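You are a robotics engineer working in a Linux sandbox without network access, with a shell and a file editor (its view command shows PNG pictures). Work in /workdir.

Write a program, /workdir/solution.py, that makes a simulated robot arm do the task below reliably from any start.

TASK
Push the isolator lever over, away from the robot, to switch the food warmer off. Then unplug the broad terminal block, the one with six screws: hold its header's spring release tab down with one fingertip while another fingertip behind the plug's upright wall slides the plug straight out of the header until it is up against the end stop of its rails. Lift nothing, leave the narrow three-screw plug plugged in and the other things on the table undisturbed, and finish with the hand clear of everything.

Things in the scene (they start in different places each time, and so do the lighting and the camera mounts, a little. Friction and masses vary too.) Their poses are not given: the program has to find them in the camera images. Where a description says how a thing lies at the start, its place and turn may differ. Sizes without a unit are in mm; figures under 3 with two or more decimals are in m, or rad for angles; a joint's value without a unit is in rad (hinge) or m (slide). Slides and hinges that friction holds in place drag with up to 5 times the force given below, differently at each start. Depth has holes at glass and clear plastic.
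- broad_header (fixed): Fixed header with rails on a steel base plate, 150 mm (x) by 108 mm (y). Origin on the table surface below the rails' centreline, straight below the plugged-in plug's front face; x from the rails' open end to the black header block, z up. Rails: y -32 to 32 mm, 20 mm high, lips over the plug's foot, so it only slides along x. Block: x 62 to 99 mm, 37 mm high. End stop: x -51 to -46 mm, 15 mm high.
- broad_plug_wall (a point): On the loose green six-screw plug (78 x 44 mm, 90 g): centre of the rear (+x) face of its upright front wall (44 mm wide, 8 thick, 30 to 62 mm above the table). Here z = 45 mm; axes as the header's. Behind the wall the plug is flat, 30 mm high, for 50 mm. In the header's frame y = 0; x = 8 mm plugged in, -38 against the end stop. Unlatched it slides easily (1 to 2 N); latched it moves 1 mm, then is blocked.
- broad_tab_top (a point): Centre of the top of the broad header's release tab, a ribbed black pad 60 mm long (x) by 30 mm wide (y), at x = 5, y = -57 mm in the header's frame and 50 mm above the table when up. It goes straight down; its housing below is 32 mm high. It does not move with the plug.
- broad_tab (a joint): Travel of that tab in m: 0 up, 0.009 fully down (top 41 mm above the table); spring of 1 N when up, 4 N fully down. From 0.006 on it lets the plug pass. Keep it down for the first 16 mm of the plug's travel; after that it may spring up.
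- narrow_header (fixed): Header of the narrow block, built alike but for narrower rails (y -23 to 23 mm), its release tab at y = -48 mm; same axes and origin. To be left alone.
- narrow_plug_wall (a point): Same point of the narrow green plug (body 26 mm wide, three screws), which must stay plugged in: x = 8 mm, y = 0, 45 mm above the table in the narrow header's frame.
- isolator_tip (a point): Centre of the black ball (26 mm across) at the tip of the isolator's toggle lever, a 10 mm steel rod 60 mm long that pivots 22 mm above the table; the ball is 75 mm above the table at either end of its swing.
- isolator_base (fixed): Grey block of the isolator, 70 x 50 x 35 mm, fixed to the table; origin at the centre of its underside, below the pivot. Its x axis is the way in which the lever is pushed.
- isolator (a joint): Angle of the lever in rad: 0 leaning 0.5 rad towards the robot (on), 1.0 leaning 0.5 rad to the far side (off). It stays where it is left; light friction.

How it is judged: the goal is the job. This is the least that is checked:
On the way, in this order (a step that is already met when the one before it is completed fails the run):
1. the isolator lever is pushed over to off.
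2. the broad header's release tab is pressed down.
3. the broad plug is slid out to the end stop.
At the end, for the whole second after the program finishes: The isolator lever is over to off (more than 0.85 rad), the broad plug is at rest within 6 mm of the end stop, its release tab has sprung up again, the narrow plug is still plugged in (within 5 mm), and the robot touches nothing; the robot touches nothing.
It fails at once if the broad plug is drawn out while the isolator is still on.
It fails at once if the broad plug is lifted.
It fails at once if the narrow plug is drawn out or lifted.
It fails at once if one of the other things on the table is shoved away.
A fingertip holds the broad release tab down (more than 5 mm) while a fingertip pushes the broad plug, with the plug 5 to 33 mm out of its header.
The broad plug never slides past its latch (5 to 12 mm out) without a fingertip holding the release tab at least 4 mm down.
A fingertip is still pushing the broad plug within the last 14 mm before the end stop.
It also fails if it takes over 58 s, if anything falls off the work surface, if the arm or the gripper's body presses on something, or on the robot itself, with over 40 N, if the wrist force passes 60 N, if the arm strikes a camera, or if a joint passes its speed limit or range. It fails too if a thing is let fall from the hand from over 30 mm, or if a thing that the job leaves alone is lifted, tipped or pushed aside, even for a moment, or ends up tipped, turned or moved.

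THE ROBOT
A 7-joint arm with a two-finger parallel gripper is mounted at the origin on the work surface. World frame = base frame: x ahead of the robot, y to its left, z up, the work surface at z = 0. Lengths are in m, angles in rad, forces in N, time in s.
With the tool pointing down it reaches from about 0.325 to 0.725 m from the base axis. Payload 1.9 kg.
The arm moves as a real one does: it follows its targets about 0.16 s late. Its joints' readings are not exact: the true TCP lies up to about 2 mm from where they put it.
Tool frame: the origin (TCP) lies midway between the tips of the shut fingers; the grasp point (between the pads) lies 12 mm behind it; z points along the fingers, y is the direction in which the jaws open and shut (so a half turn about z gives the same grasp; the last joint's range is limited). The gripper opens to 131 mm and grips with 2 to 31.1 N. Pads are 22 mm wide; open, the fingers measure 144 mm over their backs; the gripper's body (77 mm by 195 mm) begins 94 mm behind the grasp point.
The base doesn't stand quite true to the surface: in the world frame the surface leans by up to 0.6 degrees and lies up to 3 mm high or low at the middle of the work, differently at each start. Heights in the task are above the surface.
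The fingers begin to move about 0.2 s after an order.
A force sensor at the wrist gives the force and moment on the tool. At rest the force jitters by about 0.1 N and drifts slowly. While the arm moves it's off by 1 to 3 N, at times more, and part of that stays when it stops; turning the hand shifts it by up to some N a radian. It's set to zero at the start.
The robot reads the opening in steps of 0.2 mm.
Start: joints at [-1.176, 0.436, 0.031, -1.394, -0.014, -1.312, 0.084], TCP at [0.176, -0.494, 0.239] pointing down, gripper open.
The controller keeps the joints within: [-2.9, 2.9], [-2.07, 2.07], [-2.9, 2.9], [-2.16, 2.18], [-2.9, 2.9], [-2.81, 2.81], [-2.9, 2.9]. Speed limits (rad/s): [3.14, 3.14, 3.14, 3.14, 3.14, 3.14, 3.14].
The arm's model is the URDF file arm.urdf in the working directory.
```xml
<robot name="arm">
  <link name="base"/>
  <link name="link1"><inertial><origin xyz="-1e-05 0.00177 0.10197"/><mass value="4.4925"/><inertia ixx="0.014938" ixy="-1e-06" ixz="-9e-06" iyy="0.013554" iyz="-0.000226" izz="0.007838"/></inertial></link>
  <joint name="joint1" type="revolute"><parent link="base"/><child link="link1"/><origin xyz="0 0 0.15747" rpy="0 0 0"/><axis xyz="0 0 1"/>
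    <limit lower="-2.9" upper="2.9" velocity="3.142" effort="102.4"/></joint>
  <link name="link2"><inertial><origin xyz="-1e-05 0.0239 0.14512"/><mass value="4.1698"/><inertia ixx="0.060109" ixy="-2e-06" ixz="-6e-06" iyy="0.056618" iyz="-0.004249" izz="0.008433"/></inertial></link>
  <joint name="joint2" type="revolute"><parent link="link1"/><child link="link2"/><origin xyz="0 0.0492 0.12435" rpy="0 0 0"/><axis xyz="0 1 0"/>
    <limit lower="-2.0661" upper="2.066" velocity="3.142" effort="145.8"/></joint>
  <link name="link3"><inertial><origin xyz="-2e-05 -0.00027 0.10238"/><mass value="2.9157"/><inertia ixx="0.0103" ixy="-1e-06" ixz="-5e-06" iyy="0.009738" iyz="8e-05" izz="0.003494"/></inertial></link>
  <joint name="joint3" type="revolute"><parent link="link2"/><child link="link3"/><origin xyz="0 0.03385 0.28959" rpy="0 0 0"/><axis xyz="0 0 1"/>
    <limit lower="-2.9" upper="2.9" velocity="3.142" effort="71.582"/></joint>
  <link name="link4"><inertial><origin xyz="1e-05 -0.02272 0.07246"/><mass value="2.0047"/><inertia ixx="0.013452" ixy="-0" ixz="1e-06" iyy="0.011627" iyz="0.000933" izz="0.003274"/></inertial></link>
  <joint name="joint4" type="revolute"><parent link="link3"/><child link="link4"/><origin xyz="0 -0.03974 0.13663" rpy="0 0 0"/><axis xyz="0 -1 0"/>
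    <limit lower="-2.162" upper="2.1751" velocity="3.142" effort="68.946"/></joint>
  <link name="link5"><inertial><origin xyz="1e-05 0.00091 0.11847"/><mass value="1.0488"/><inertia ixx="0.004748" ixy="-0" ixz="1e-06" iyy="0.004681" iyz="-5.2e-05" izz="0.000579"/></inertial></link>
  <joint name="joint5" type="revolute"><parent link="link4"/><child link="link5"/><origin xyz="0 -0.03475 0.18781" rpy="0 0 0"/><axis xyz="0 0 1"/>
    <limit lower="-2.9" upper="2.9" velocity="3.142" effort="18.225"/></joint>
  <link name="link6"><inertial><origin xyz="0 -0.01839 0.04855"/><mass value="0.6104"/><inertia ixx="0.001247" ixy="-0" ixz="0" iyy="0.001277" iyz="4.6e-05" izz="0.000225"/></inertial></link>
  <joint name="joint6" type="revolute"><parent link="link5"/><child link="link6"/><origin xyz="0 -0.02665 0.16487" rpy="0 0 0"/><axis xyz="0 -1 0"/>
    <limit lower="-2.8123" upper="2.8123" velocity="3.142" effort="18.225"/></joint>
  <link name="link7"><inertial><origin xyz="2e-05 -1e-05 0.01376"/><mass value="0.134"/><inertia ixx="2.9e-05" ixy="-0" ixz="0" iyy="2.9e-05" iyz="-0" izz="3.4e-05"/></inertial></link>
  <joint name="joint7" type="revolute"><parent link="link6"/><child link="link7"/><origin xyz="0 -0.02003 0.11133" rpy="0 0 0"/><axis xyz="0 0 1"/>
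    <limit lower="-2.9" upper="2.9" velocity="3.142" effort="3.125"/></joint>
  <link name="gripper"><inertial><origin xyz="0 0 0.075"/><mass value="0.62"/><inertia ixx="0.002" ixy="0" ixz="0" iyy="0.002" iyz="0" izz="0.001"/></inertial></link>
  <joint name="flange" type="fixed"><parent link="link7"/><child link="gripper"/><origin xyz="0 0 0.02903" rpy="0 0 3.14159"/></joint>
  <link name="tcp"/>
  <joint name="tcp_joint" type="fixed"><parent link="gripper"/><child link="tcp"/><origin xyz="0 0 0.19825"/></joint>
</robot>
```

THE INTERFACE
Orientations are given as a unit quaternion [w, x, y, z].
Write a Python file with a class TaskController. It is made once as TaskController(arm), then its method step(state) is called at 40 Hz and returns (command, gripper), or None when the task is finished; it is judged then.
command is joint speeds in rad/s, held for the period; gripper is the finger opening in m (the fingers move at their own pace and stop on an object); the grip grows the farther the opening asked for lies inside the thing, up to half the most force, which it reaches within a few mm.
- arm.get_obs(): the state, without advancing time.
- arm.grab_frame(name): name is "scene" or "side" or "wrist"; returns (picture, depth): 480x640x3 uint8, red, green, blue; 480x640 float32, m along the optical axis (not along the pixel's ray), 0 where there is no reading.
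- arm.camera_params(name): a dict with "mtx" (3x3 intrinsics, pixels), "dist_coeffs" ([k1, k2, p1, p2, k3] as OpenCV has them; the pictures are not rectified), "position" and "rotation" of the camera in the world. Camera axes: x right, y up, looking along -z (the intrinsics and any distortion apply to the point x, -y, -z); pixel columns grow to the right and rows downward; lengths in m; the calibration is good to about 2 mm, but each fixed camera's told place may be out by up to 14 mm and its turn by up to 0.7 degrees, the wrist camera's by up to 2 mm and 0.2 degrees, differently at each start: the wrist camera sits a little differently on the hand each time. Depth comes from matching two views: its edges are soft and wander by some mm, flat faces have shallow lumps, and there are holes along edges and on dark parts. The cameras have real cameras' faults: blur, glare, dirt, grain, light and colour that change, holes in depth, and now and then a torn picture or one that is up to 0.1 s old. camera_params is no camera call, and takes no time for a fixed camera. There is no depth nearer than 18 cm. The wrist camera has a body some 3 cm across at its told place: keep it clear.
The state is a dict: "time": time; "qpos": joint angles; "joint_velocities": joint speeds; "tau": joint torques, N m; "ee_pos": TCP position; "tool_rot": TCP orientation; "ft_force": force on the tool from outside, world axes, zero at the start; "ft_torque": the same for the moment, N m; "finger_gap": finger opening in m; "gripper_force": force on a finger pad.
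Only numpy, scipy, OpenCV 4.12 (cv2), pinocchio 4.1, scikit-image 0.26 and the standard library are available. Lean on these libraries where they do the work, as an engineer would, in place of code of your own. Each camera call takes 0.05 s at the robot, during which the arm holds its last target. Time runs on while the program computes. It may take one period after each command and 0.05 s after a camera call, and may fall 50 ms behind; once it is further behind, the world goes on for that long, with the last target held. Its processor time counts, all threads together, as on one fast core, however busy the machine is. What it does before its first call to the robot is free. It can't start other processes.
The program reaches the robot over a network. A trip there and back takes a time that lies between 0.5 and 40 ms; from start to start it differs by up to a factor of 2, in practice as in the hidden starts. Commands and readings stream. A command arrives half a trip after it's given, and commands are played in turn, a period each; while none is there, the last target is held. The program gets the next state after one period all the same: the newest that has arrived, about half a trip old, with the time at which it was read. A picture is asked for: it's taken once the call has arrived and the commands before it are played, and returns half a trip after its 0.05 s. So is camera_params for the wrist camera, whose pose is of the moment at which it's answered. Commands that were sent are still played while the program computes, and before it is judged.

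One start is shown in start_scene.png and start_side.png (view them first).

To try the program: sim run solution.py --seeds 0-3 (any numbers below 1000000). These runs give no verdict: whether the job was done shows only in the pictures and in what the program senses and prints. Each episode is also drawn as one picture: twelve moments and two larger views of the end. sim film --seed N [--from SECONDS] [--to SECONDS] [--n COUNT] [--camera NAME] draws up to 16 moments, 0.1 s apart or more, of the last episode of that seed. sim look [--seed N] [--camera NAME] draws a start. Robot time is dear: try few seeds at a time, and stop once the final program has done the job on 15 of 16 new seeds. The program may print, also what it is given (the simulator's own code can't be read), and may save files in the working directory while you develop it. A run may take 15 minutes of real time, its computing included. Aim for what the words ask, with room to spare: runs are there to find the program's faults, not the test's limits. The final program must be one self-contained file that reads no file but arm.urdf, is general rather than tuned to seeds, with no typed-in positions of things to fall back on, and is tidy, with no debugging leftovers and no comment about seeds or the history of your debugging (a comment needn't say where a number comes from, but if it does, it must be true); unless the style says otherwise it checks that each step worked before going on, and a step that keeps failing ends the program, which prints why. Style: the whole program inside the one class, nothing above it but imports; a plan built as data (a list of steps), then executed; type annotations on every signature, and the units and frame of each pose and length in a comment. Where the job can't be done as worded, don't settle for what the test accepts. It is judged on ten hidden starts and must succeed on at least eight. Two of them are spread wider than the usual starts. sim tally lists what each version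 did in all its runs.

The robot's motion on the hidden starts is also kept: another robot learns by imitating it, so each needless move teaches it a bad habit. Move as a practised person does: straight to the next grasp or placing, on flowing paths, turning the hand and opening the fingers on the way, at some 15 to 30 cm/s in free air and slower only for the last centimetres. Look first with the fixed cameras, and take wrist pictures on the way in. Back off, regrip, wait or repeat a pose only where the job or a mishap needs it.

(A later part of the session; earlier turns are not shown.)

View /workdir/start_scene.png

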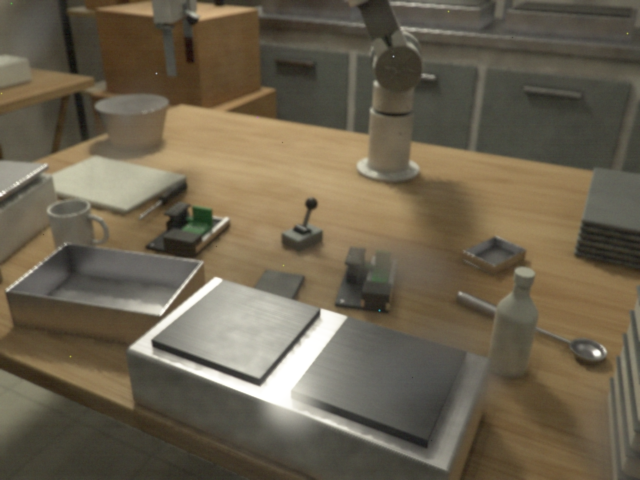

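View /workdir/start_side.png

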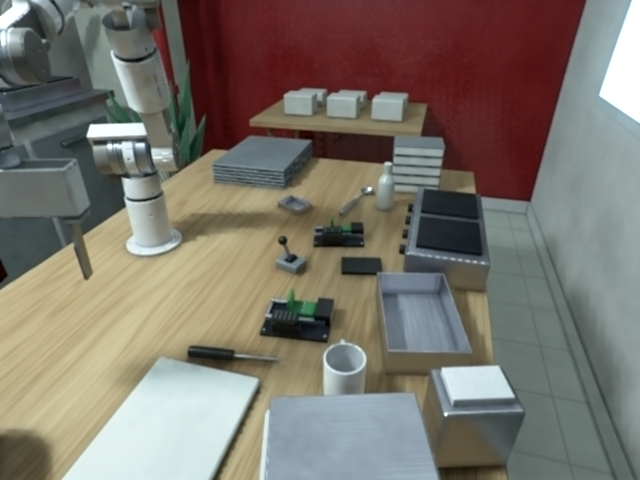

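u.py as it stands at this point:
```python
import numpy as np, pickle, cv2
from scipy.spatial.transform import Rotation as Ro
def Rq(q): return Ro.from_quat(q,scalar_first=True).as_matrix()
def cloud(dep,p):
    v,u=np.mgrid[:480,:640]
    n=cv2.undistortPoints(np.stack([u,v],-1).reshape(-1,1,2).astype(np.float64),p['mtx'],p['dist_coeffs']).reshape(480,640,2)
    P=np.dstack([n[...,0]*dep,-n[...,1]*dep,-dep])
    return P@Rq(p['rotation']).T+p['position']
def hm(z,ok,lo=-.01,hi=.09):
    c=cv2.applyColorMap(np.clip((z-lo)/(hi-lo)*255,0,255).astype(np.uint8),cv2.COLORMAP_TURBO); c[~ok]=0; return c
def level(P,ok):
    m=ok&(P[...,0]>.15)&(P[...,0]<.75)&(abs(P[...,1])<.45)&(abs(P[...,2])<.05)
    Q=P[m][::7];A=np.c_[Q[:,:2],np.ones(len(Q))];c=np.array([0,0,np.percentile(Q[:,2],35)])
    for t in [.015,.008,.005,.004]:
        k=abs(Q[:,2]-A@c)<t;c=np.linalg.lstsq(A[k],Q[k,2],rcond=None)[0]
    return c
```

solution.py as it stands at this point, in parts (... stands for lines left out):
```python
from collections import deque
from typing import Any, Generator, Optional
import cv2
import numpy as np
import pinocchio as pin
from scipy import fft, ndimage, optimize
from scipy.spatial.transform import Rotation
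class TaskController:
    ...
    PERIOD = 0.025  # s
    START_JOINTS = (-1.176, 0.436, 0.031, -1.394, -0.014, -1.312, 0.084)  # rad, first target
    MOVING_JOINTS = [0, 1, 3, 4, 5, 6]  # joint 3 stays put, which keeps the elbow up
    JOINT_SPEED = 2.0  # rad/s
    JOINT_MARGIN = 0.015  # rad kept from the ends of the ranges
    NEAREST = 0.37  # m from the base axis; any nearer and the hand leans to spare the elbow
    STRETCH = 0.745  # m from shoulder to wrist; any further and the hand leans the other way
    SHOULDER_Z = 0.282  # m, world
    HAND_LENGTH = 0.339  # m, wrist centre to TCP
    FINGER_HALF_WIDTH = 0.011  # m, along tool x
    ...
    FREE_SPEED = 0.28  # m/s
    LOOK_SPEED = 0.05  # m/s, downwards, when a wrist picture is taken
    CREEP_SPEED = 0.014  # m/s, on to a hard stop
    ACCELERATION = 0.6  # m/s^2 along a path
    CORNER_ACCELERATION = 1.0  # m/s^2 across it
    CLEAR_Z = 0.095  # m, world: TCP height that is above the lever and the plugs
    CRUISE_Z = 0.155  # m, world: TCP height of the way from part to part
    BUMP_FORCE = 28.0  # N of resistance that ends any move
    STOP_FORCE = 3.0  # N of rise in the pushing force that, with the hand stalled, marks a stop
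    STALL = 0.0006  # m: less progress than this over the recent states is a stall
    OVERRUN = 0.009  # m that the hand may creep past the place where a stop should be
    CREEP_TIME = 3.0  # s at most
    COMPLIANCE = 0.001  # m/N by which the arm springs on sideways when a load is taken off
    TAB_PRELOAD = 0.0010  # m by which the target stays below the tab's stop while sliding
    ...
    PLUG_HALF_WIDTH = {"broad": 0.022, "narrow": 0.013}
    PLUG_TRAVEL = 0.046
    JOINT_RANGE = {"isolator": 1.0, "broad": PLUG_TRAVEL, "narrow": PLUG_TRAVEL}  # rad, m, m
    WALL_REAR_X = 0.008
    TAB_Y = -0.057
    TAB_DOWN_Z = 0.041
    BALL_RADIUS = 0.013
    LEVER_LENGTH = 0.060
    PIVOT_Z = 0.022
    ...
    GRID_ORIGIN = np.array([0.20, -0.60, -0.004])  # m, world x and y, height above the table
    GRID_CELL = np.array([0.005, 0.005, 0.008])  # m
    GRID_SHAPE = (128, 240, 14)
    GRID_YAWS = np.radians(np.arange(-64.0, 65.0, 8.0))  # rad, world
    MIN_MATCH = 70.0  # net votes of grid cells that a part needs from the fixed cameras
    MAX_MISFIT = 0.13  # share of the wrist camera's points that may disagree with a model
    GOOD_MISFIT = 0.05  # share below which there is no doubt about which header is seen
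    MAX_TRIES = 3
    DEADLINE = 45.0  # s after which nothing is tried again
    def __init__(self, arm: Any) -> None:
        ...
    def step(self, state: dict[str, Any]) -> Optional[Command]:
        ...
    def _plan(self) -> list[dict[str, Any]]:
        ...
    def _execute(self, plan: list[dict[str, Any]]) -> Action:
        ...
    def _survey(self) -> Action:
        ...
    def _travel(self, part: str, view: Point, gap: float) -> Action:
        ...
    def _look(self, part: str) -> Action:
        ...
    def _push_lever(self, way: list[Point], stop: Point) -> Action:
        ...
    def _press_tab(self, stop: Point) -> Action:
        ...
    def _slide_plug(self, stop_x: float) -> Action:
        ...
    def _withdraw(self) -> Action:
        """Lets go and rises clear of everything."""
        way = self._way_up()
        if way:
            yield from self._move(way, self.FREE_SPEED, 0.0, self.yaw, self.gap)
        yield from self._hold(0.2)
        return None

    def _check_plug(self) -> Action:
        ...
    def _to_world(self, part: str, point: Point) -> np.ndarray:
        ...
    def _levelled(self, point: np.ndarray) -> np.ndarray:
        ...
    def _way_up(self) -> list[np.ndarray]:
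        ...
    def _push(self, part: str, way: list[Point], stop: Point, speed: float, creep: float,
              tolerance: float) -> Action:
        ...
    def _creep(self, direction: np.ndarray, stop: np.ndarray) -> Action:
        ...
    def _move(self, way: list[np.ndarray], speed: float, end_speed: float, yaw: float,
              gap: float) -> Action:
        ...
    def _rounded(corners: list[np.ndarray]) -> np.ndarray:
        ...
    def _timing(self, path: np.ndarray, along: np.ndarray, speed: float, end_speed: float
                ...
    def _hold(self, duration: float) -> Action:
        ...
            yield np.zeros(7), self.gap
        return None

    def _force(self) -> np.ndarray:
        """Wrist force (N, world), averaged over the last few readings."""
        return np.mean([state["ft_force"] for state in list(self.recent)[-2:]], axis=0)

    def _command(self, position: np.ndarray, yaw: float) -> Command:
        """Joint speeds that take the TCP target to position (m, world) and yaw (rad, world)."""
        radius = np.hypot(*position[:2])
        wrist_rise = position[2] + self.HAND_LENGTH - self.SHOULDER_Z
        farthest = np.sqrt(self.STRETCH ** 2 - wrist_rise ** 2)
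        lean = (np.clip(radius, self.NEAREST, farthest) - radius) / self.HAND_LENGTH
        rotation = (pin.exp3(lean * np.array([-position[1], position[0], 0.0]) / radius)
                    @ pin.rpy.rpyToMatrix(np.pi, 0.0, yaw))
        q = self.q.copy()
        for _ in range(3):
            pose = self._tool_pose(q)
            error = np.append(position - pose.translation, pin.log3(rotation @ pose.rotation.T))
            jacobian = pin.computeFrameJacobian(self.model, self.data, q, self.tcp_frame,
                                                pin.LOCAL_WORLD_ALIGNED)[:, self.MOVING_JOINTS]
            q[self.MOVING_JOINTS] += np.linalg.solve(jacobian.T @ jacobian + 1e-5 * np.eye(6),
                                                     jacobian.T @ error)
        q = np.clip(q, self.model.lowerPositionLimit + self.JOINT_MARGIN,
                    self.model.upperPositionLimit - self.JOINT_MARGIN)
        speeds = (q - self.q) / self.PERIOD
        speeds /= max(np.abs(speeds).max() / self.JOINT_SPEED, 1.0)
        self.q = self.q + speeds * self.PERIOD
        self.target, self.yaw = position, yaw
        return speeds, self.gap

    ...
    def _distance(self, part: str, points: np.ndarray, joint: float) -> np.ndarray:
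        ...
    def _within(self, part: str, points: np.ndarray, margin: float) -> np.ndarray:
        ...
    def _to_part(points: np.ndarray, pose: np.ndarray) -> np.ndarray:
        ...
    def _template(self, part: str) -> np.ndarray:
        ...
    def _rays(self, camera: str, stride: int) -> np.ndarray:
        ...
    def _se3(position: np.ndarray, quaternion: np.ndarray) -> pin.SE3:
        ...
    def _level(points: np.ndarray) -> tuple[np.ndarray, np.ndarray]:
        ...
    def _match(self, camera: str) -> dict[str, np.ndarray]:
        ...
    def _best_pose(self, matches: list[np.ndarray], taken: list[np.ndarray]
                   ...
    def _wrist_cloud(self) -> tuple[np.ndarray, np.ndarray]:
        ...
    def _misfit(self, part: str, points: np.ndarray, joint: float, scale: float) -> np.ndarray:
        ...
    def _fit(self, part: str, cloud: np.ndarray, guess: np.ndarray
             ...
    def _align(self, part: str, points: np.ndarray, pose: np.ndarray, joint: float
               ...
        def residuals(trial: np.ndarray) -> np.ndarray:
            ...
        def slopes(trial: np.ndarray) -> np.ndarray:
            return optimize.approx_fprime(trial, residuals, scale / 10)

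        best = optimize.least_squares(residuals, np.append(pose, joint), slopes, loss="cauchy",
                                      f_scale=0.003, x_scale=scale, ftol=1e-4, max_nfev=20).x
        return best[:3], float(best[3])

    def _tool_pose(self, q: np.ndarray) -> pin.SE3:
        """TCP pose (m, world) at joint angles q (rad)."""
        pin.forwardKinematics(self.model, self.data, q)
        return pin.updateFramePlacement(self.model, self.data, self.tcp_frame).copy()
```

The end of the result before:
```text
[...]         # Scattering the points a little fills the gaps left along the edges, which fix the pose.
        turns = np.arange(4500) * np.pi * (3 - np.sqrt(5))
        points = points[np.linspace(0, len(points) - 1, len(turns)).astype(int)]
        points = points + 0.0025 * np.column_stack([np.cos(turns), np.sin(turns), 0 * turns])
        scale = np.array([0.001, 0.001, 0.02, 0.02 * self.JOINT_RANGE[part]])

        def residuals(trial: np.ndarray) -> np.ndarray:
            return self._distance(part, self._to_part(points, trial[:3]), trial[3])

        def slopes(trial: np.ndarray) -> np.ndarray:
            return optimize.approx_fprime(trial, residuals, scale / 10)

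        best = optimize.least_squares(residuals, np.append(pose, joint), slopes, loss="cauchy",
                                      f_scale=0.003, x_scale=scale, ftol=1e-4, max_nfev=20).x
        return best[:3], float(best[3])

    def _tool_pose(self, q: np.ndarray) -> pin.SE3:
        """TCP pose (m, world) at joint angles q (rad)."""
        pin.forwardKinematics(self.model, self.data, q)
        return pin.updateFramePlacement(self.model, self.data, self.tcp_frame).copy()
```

```bash
cd /workdir; python - <<'E'
s=open('solution.py').read()
def rep(a,b):
    global s
    assert s.count(a)==1,a
    s=s.replace(a,b)
rep('''        if way:
            yield from self._move(way, self.FREE_SPEED, 0.0, self.yaw, self.gap)
        yield from self._hold(0.2)
        return None
''','''        reason = None
        if way:
            reason = yield from self._move(way, self.FREE_SPEED, 0.0, self.yaw, self.gap)
        yield from self._hold(0.2)  # the arm catches up with its target
        return reason
''')
i=s.index("\n    def _tool_pose");t=s[i:];s=s[:i]
rep("\n    def _command(",t+"\n    def _command(")
open('solution.py','w').write(s)
E
sim run solution.py --seeds 100-107
```

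```text
seed 100: ran (12.12 s, 0.19 s of it while the program computed)
  peaks (forces smoothed over 0.04 s; joint_speed as a share of its limit): {'wrist_N': 14.54, 'joint_speed': 0.37}
  printed:
    Done: the isolator is off and the broad plug is at its end stop.
seed 101: ran (12.47 s, 0.18 s of it while the program computed)
  peaks (forces smoothed over 0.04 s; joint_speed as a share of its limit): {'wrist_N': 13.26, 'joint_speed': 0.23}
  printed:
    Done: the isolator is off and the broad plug is at its end stop.
seed 102: ran (12.4 s, 0.18 s of it while the program computed)
  peaks (forces smoothed over 0.04 s; joint_speed as a share of its limit): {'wrist_N': 13.5, 'joint_speed': 0.36}
  printed:
    Done: the isolator is off and the broad plug is at its end stop.
seed 103: ran (12.91 s, 0.17 s of it while the program computed)
  peaks (forces smoothed over 0.04 s; joint_speed as a share of its limit): {'wrist_N': 12.43, 'joint_speed': 0.31}
  printed:
    Done: the isolator is off and the broad plug is at its end stop.
seed 104: ran (12.27 s, 0.15 s of it while the program computed)
  peaks (forces smoothed over 0.04 s; joint_speed as a share of its limit): {'wrist_N': 13.35, 'joint_speed': 0.27}
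  printed:
    Done: the isolator is off and the broad plug is at its end stop.
seed 105: ran (12.41 s, 0.15 s of it while the program computed)
  peaks (forces smoothed over 0.04 s; joint_speed as a share of its limit): {'wrist_N': 12.91, 'joint_speed': 0.25}
  printed:
    Done: the isolator is off and the broad plug is at its end stop.
seed 106: ran (13.24 s, 0.17 s of it while the program computed)
  peaks (forces smoothed over 0.04 s; joint_speed as a share of its limit): {'wrist_N': 15.21, 'joint_speed': 0.27}
  printed:
    Done: the isolator is off and the broad plug is at its end stop.
seed 107: ran (12.52 s, 0.18 s of it while the program computed)
  peaks (forces smoothed over 0.04 s; joint_speed as a share of its limit): {'wrist_N': 12.09, 'joint_speed': 0.31}
  printed:
    Done: the isolator is off and the broad plug is at its end stop.
seed 100 drawn, picture: /workdir/pics/film_35_100.png
seed 101 drawn, picture: /workdir/pics/film_35_101.png
seed 102 drawn, picture: /workdir/pics/film_35_102.png
seed 103 drawn, picture: /workdir/pics/film_35_103.png
seed 104 drawn, picture: /workdir/pics/film_35_104.png
seed 105 drawn, picture: /workdir/pics/film_35_105.png
seed 106 drawn, picture: /workdir/pics/film_35_106.png
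seed 107 drawn, picture: /workdir/pics/film_35_107.png
8 run
```

```bash
cd /workdir; cat > sheet.py <<'E'
import cv2,numpy as np,glob,sys
r=[]
for s in range(int(sys.argv[1]),int(sys.argv[2])+1):
    im=cv2.imread(sorted(glob.glob(f'pics/film_*_{s}.png'))[-1])[675:]
    r.append(np.hstack([cv2.resize(im[:,:600],(400,300)),cv2.resize(im[140:350,800:1080],(400,300),interpolation=cv2.INTER_CUBIC)]))
cv2.imwrite('a.png',np.vstack([np.hstack(r[i:i+2]) for i in range(0,len(r),2)]))
E
python sheet.py 100 107; sim film --seed 106 --from 7.2 --to 11.7 --n 16 --camera wrist
```

View /workdir/a.png

```text
picture: /workdir/pics/part_0_106.png
```

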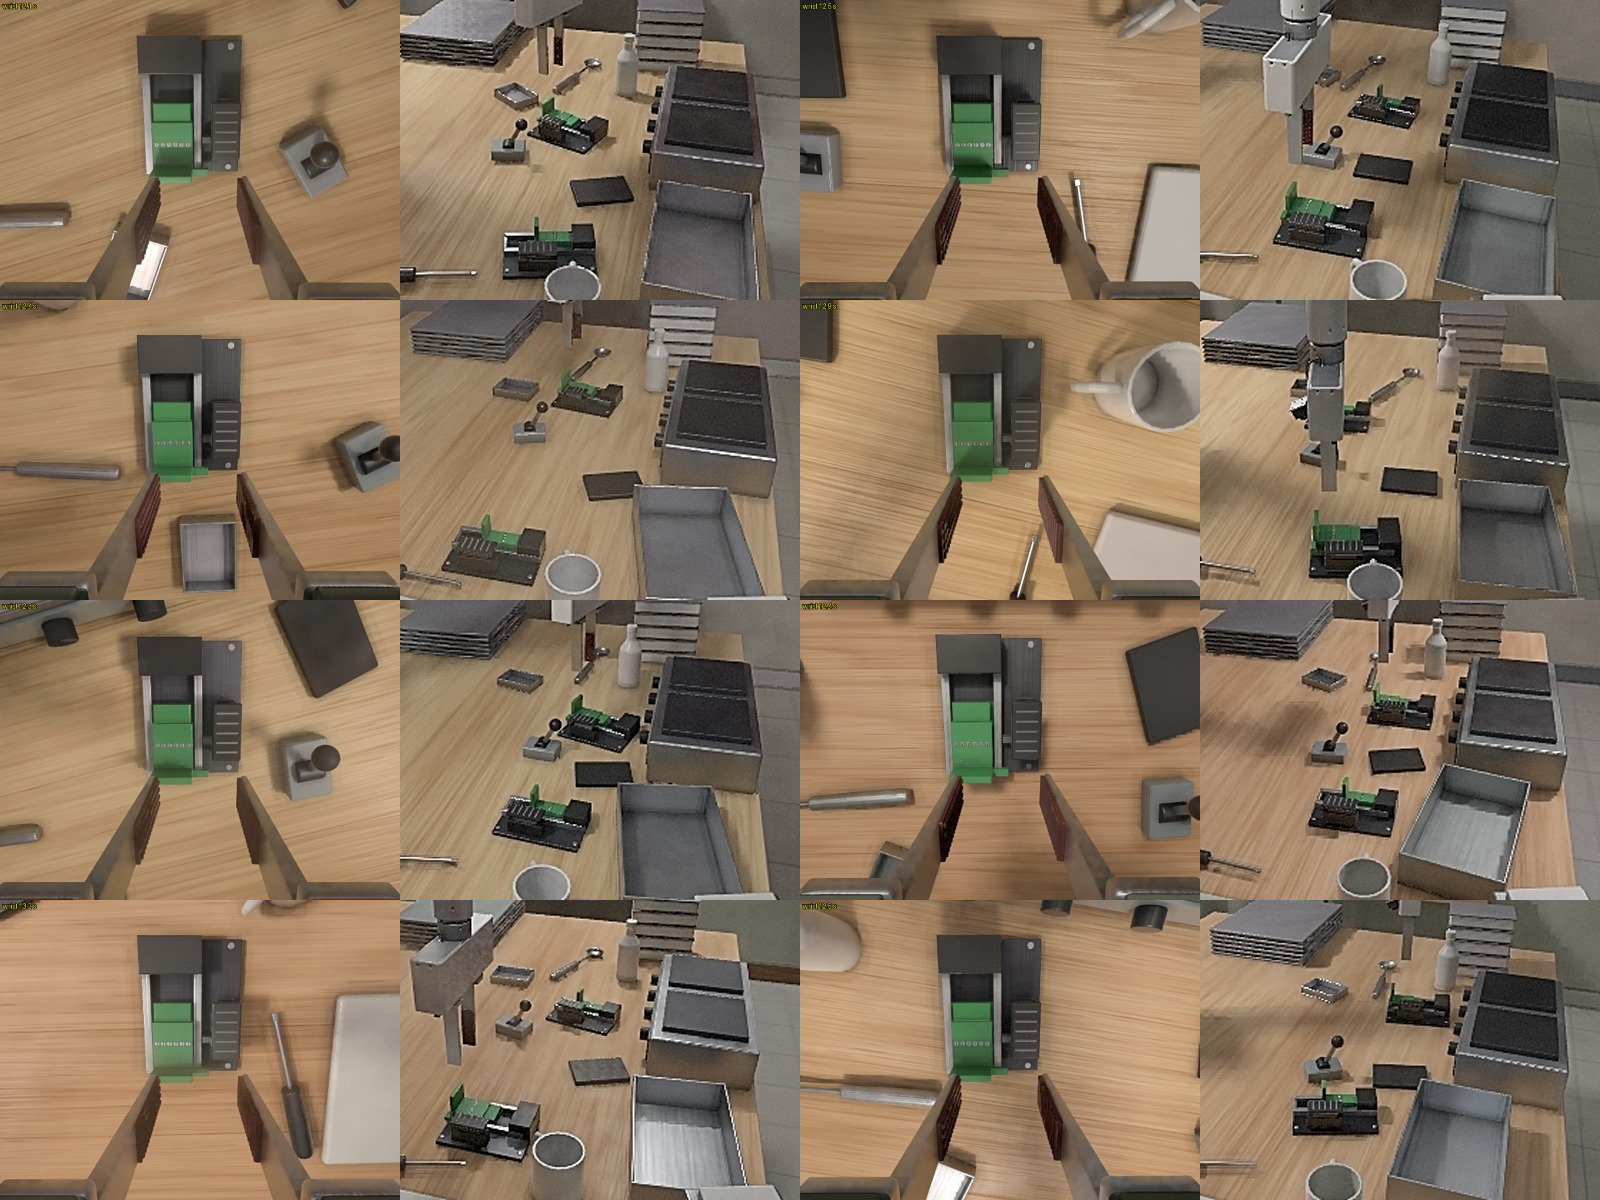

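View /workdir/pics/part_0_106.png

```bash
cd /workdir; sim run solution.py --seeds 108-115 | grep -v "drawn\|printed"; python sheet.py 108 115
```

View /workdir/a.png

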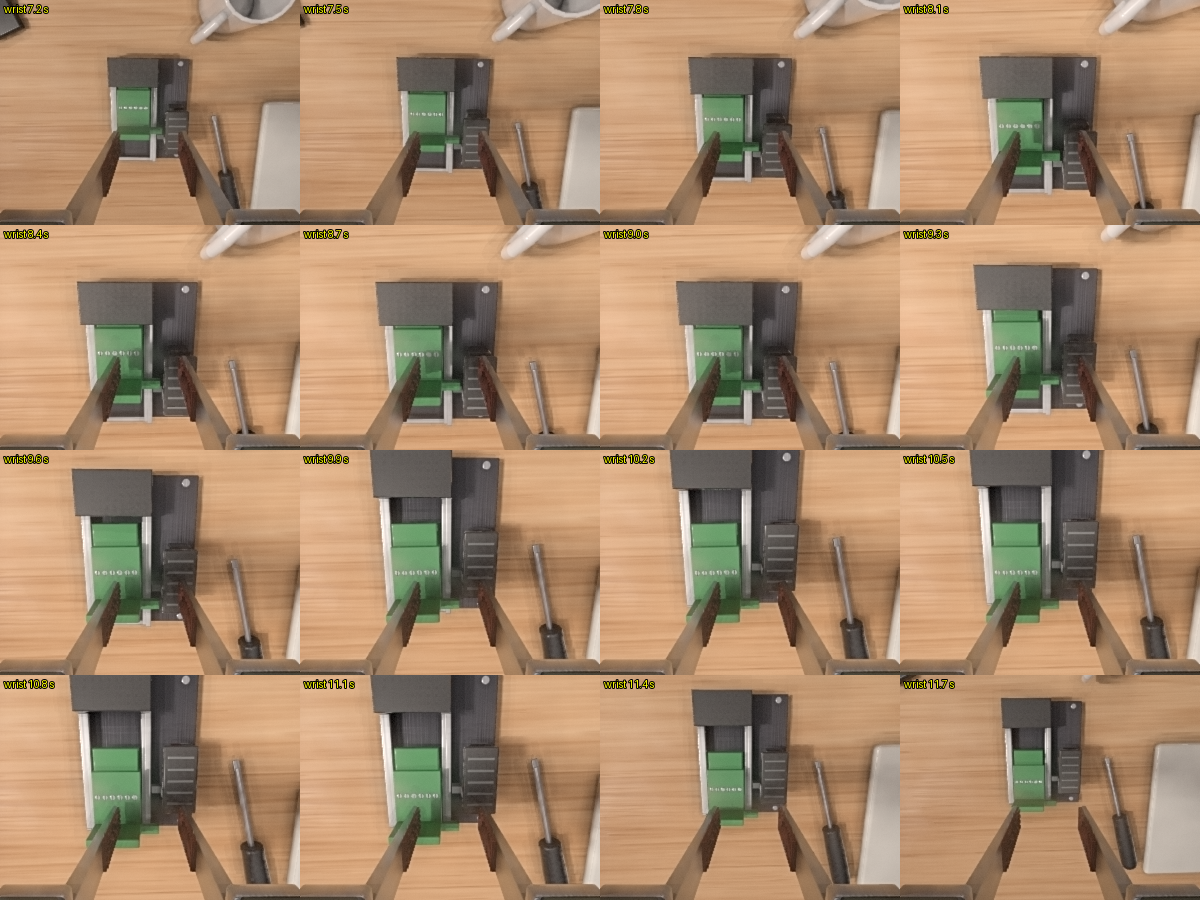

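```text
seed 108: ran (12.27 s, 0.17 s of it while the program computed)
  peaks (forces smoothed over 0.04 s; joint_speed as a share of its limit): {'wrist_N': 14.43, 'joint_speed': 0.24}
    Done: the isolator is off and the broad plug is at its end stop.
seed 109: ran (12.85 s, 0.19 s of it while the program computed)
  peaks (forces smoothed over 0.04 s; joint_speed as a share of its limit): {'wrist_N': 14.31, 'joint_speed': 0.31}
    Done: the isolator is off and the broad plug is at its end stop.
seed 110: ran (12.84 s, 0.17 s of it while the program computed)
  peaks (forces smoothed over 0.04 s; joint_speed as a share of its limit): {'wrist_N': 14.31, 'joint_speed': 0.26}
    Done: the isolator is off and the broad plug is at its end stop.
seed 111: ran (12.42 s, 0.2 s of it while the program computed)
  peaks (forces smoothed over 0.04 s; joint_speed as a share of its limit): {'wrist_N': 18.66, 'joint_speed': 0.28}
    Done: the isolator is off and the broad plug is at its end stop.
seed 112: ran (12.23 s, 0.17 s of it while the program computed)
  peaks (forces smoothed over 0.04 s; joint_speed as a share of its limit): {'wrist_N': 14.73, 'joint_speed': 0.23}
    Done: the isolator is off and the broad plug is at its end stop.
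seed 113: ran (12.61 s, 0.17 s of it while the program computed)
  peaks (forces smoothed over 0.04 s; joint_speed as a share of its limit): {'wrist_N': 13.13, 'joint_speed': 0.28}
    Done: the isolator is off and the broad plug is at its end stop.
seed 114: ran (12.22 s, 0.17 s of it while the program computed)
  peaks (forces smoothed over 0.04 s; joint_speed as a share of its limit): {'wrist_N': 12.83, 'joint_speed': 0.33}
    Done: the isolator is off and the broad plug is at its end stop.
seed 115: ran (13.09 s, 0.17 s of it while the program computed)
  peaks (forces smoothed over 0.04 s; joint_speed as a share of its limit): {'wrist_N': 13.44, 'joint_speed': 0.36}
    Done: the isolator is off and the broad plug is at its end stop.
8 run
```

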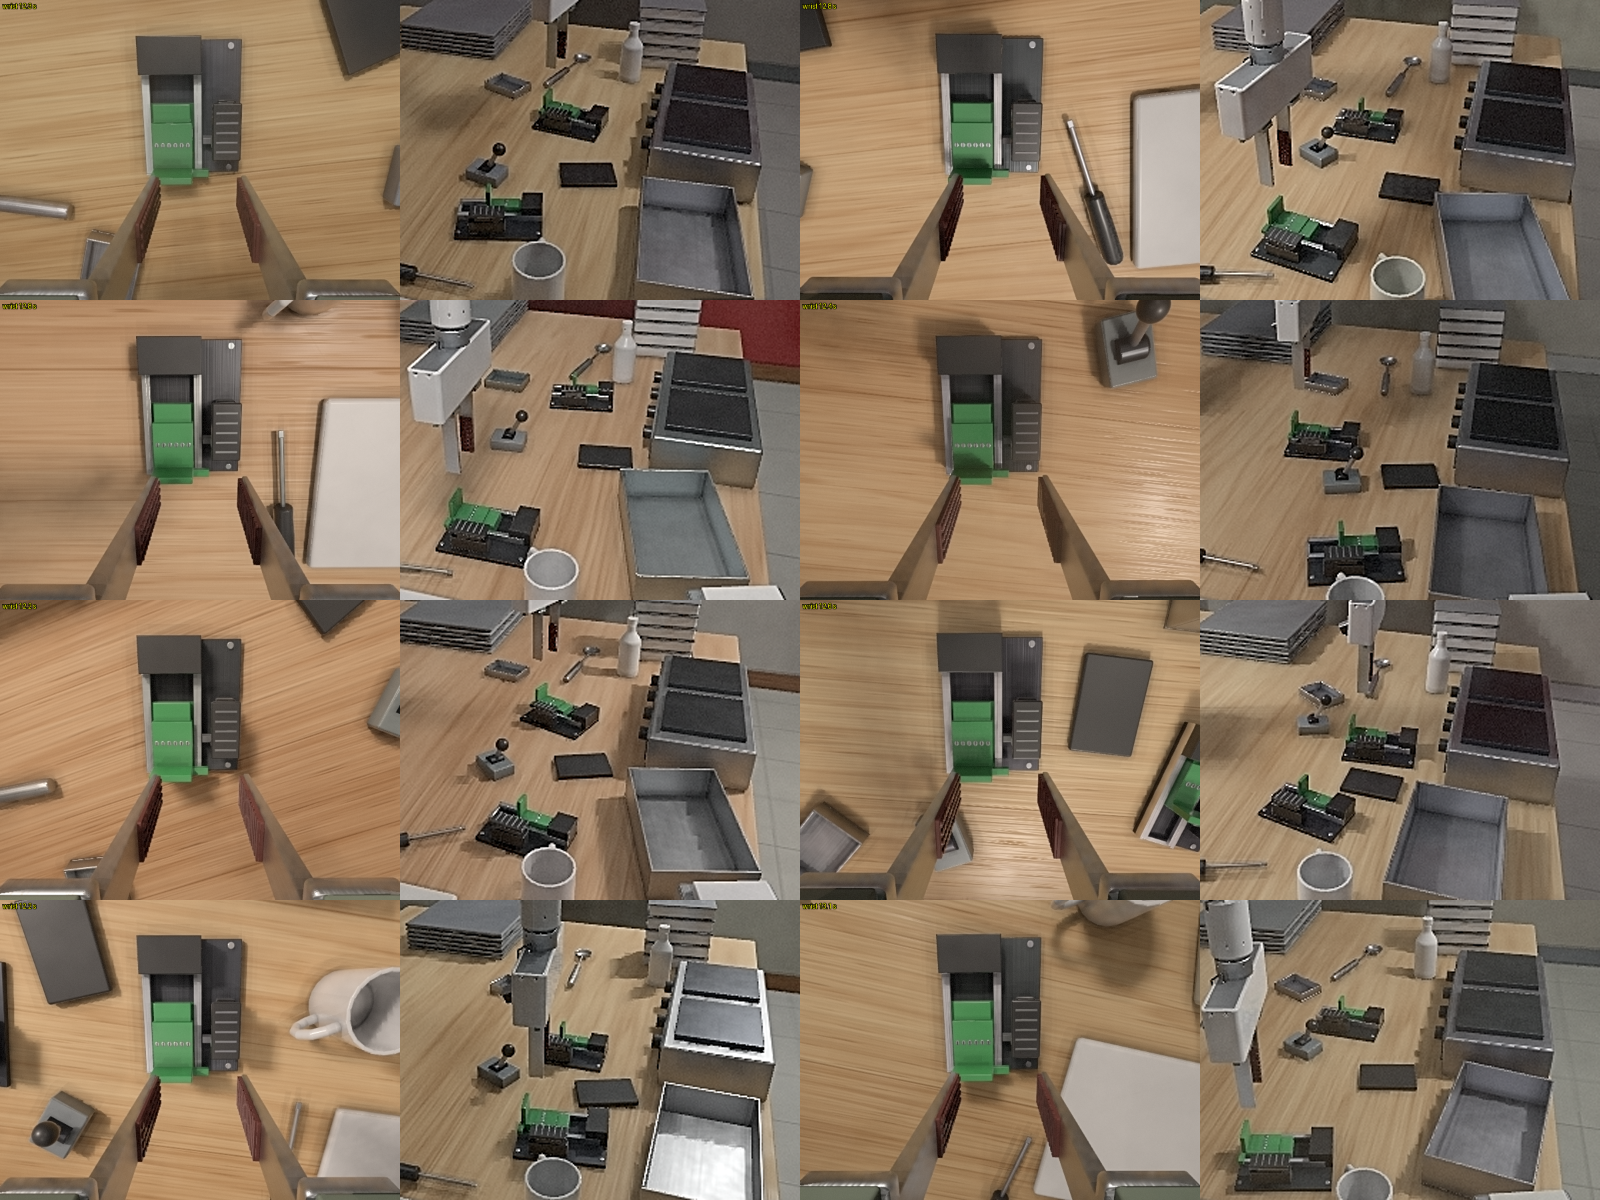

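```bash
cd /workdir; sim film --seed 103 --from 4 --to 12.8 --n 4 --camera scene
python - <<'E'
from u import *
import solution,glob
c=solution.TaskController(None);c.joints['isolator']=1.
for f in glob.glob('data/r_*.pkl'):
    log,pics,poses,table=pickle.load(open(f,'rb'));cl=pics[-1][0][0]
    L=c._to_part(cl,poses['isolator']);n=(c._within('isolator',L,.005)&(L[:,2]>.07)).sum()
    if n>40: print(f,n,np.round(c._fit('isolator',cl,poses['isolator'])[1:],3))
E
mkdir -p dev; mv data grab.py ex.py dev.py fault.py devtail.txt plot.py sheet.py t?.py u.py a.png b.png log0.txt dev/; rm -rf __pycache__; ls; sim tally | tail -15
```

```bash
cd /workdir; sleep 15; cp pics/part_*_103.png pics/check103.png; ls pics | grep 103
```

View /workdir/pics/check103.png

```text
picture: /workdir/pics/part_1_103.png
data/r_159ed0.pkl 115 [1.001 0.024]
data/r_61b144.pkl 172 [1.004 0.02 ]
data/r_634f5d.pkl 140 [1.007 0.021]
data/r_8783d9.pkl 183 [1.007 0.017]
data/r_0a38eb.pkl 147 [1.    0.021]
arm.urdf
dev
pics
solution.py
start_scene.png
start_side.png
version 1, grab.py: 14 runs, on seeds 0-13; peak wrist force 0 N, highest fall 0 mm, largest shift of a thing to be left alone 0 mm
version 2, ex.py: 1 runs, on seeds 0; peak wrist force 1 N, highest fall 0 mm, largest shift of a thing to be left alone 0 mm
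version 3, dev.py: 1 runs, on seeds 0; peak wrist force 16 N, highest fall 0 mm, largest shift of a thing to be left alone 0 mm
version 4, dev.py: 3 runs, on seeds 0-2; peak wrist force 16 N, highest fall 0 mm, largest shift of a thing to be left alone 0 mm
version 5, dev.py: 7 runs, on seeds 4-10; peak wrist force 16 N, highest fall 0 mm, largest shift of a thing to be left alone 0 mm
version 6, fault.py: 1 runs, on seeds 13; peak wrist force 42 N, highest fall 0 mm, largest shift of a thing to be left alone 0 mm
version 7, solution.py as it stands: 16 runs, on seeds 100-115; peak wrist force 19 N, highest fall 0 mm, largest shift of a thing to be left alone 0 mm
```

```text
check103.png
film_35_103.png
part_1_103.png
```

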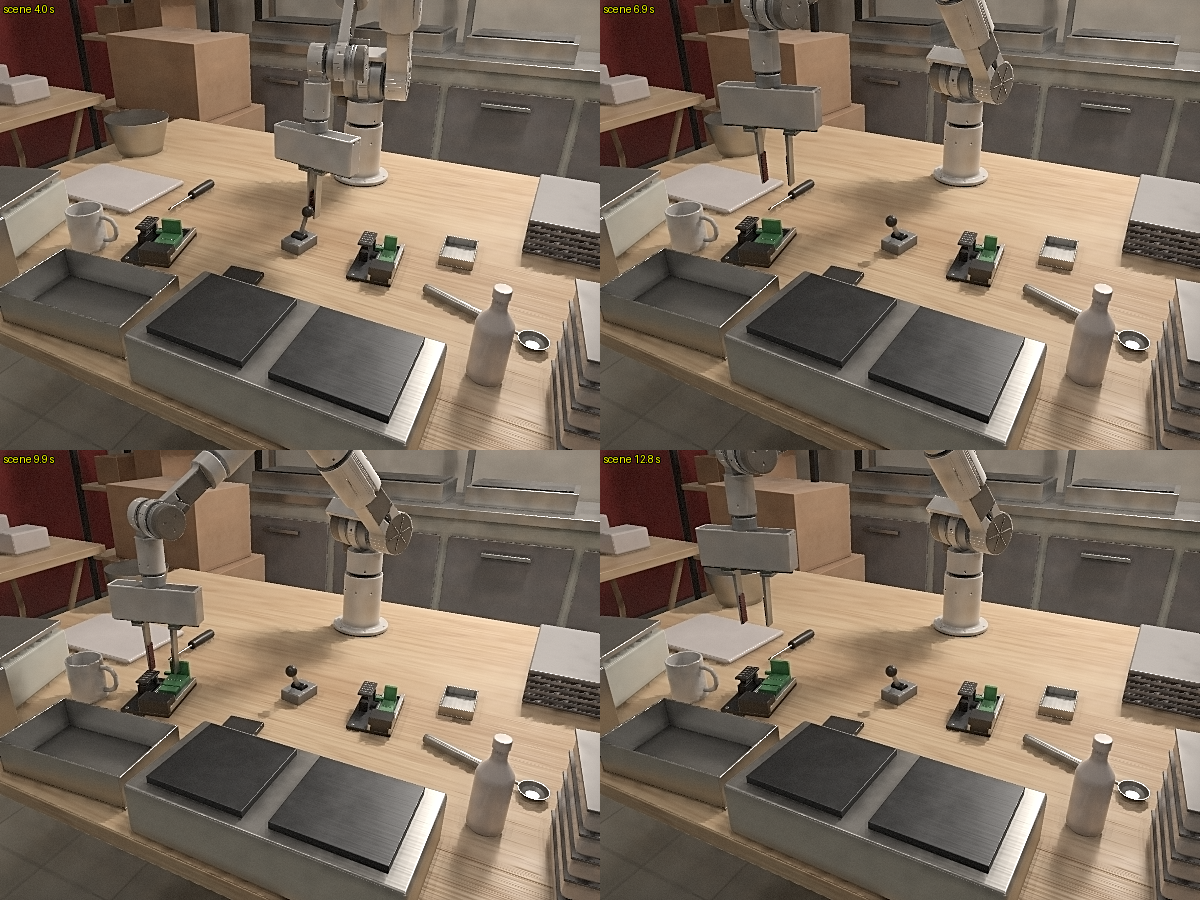

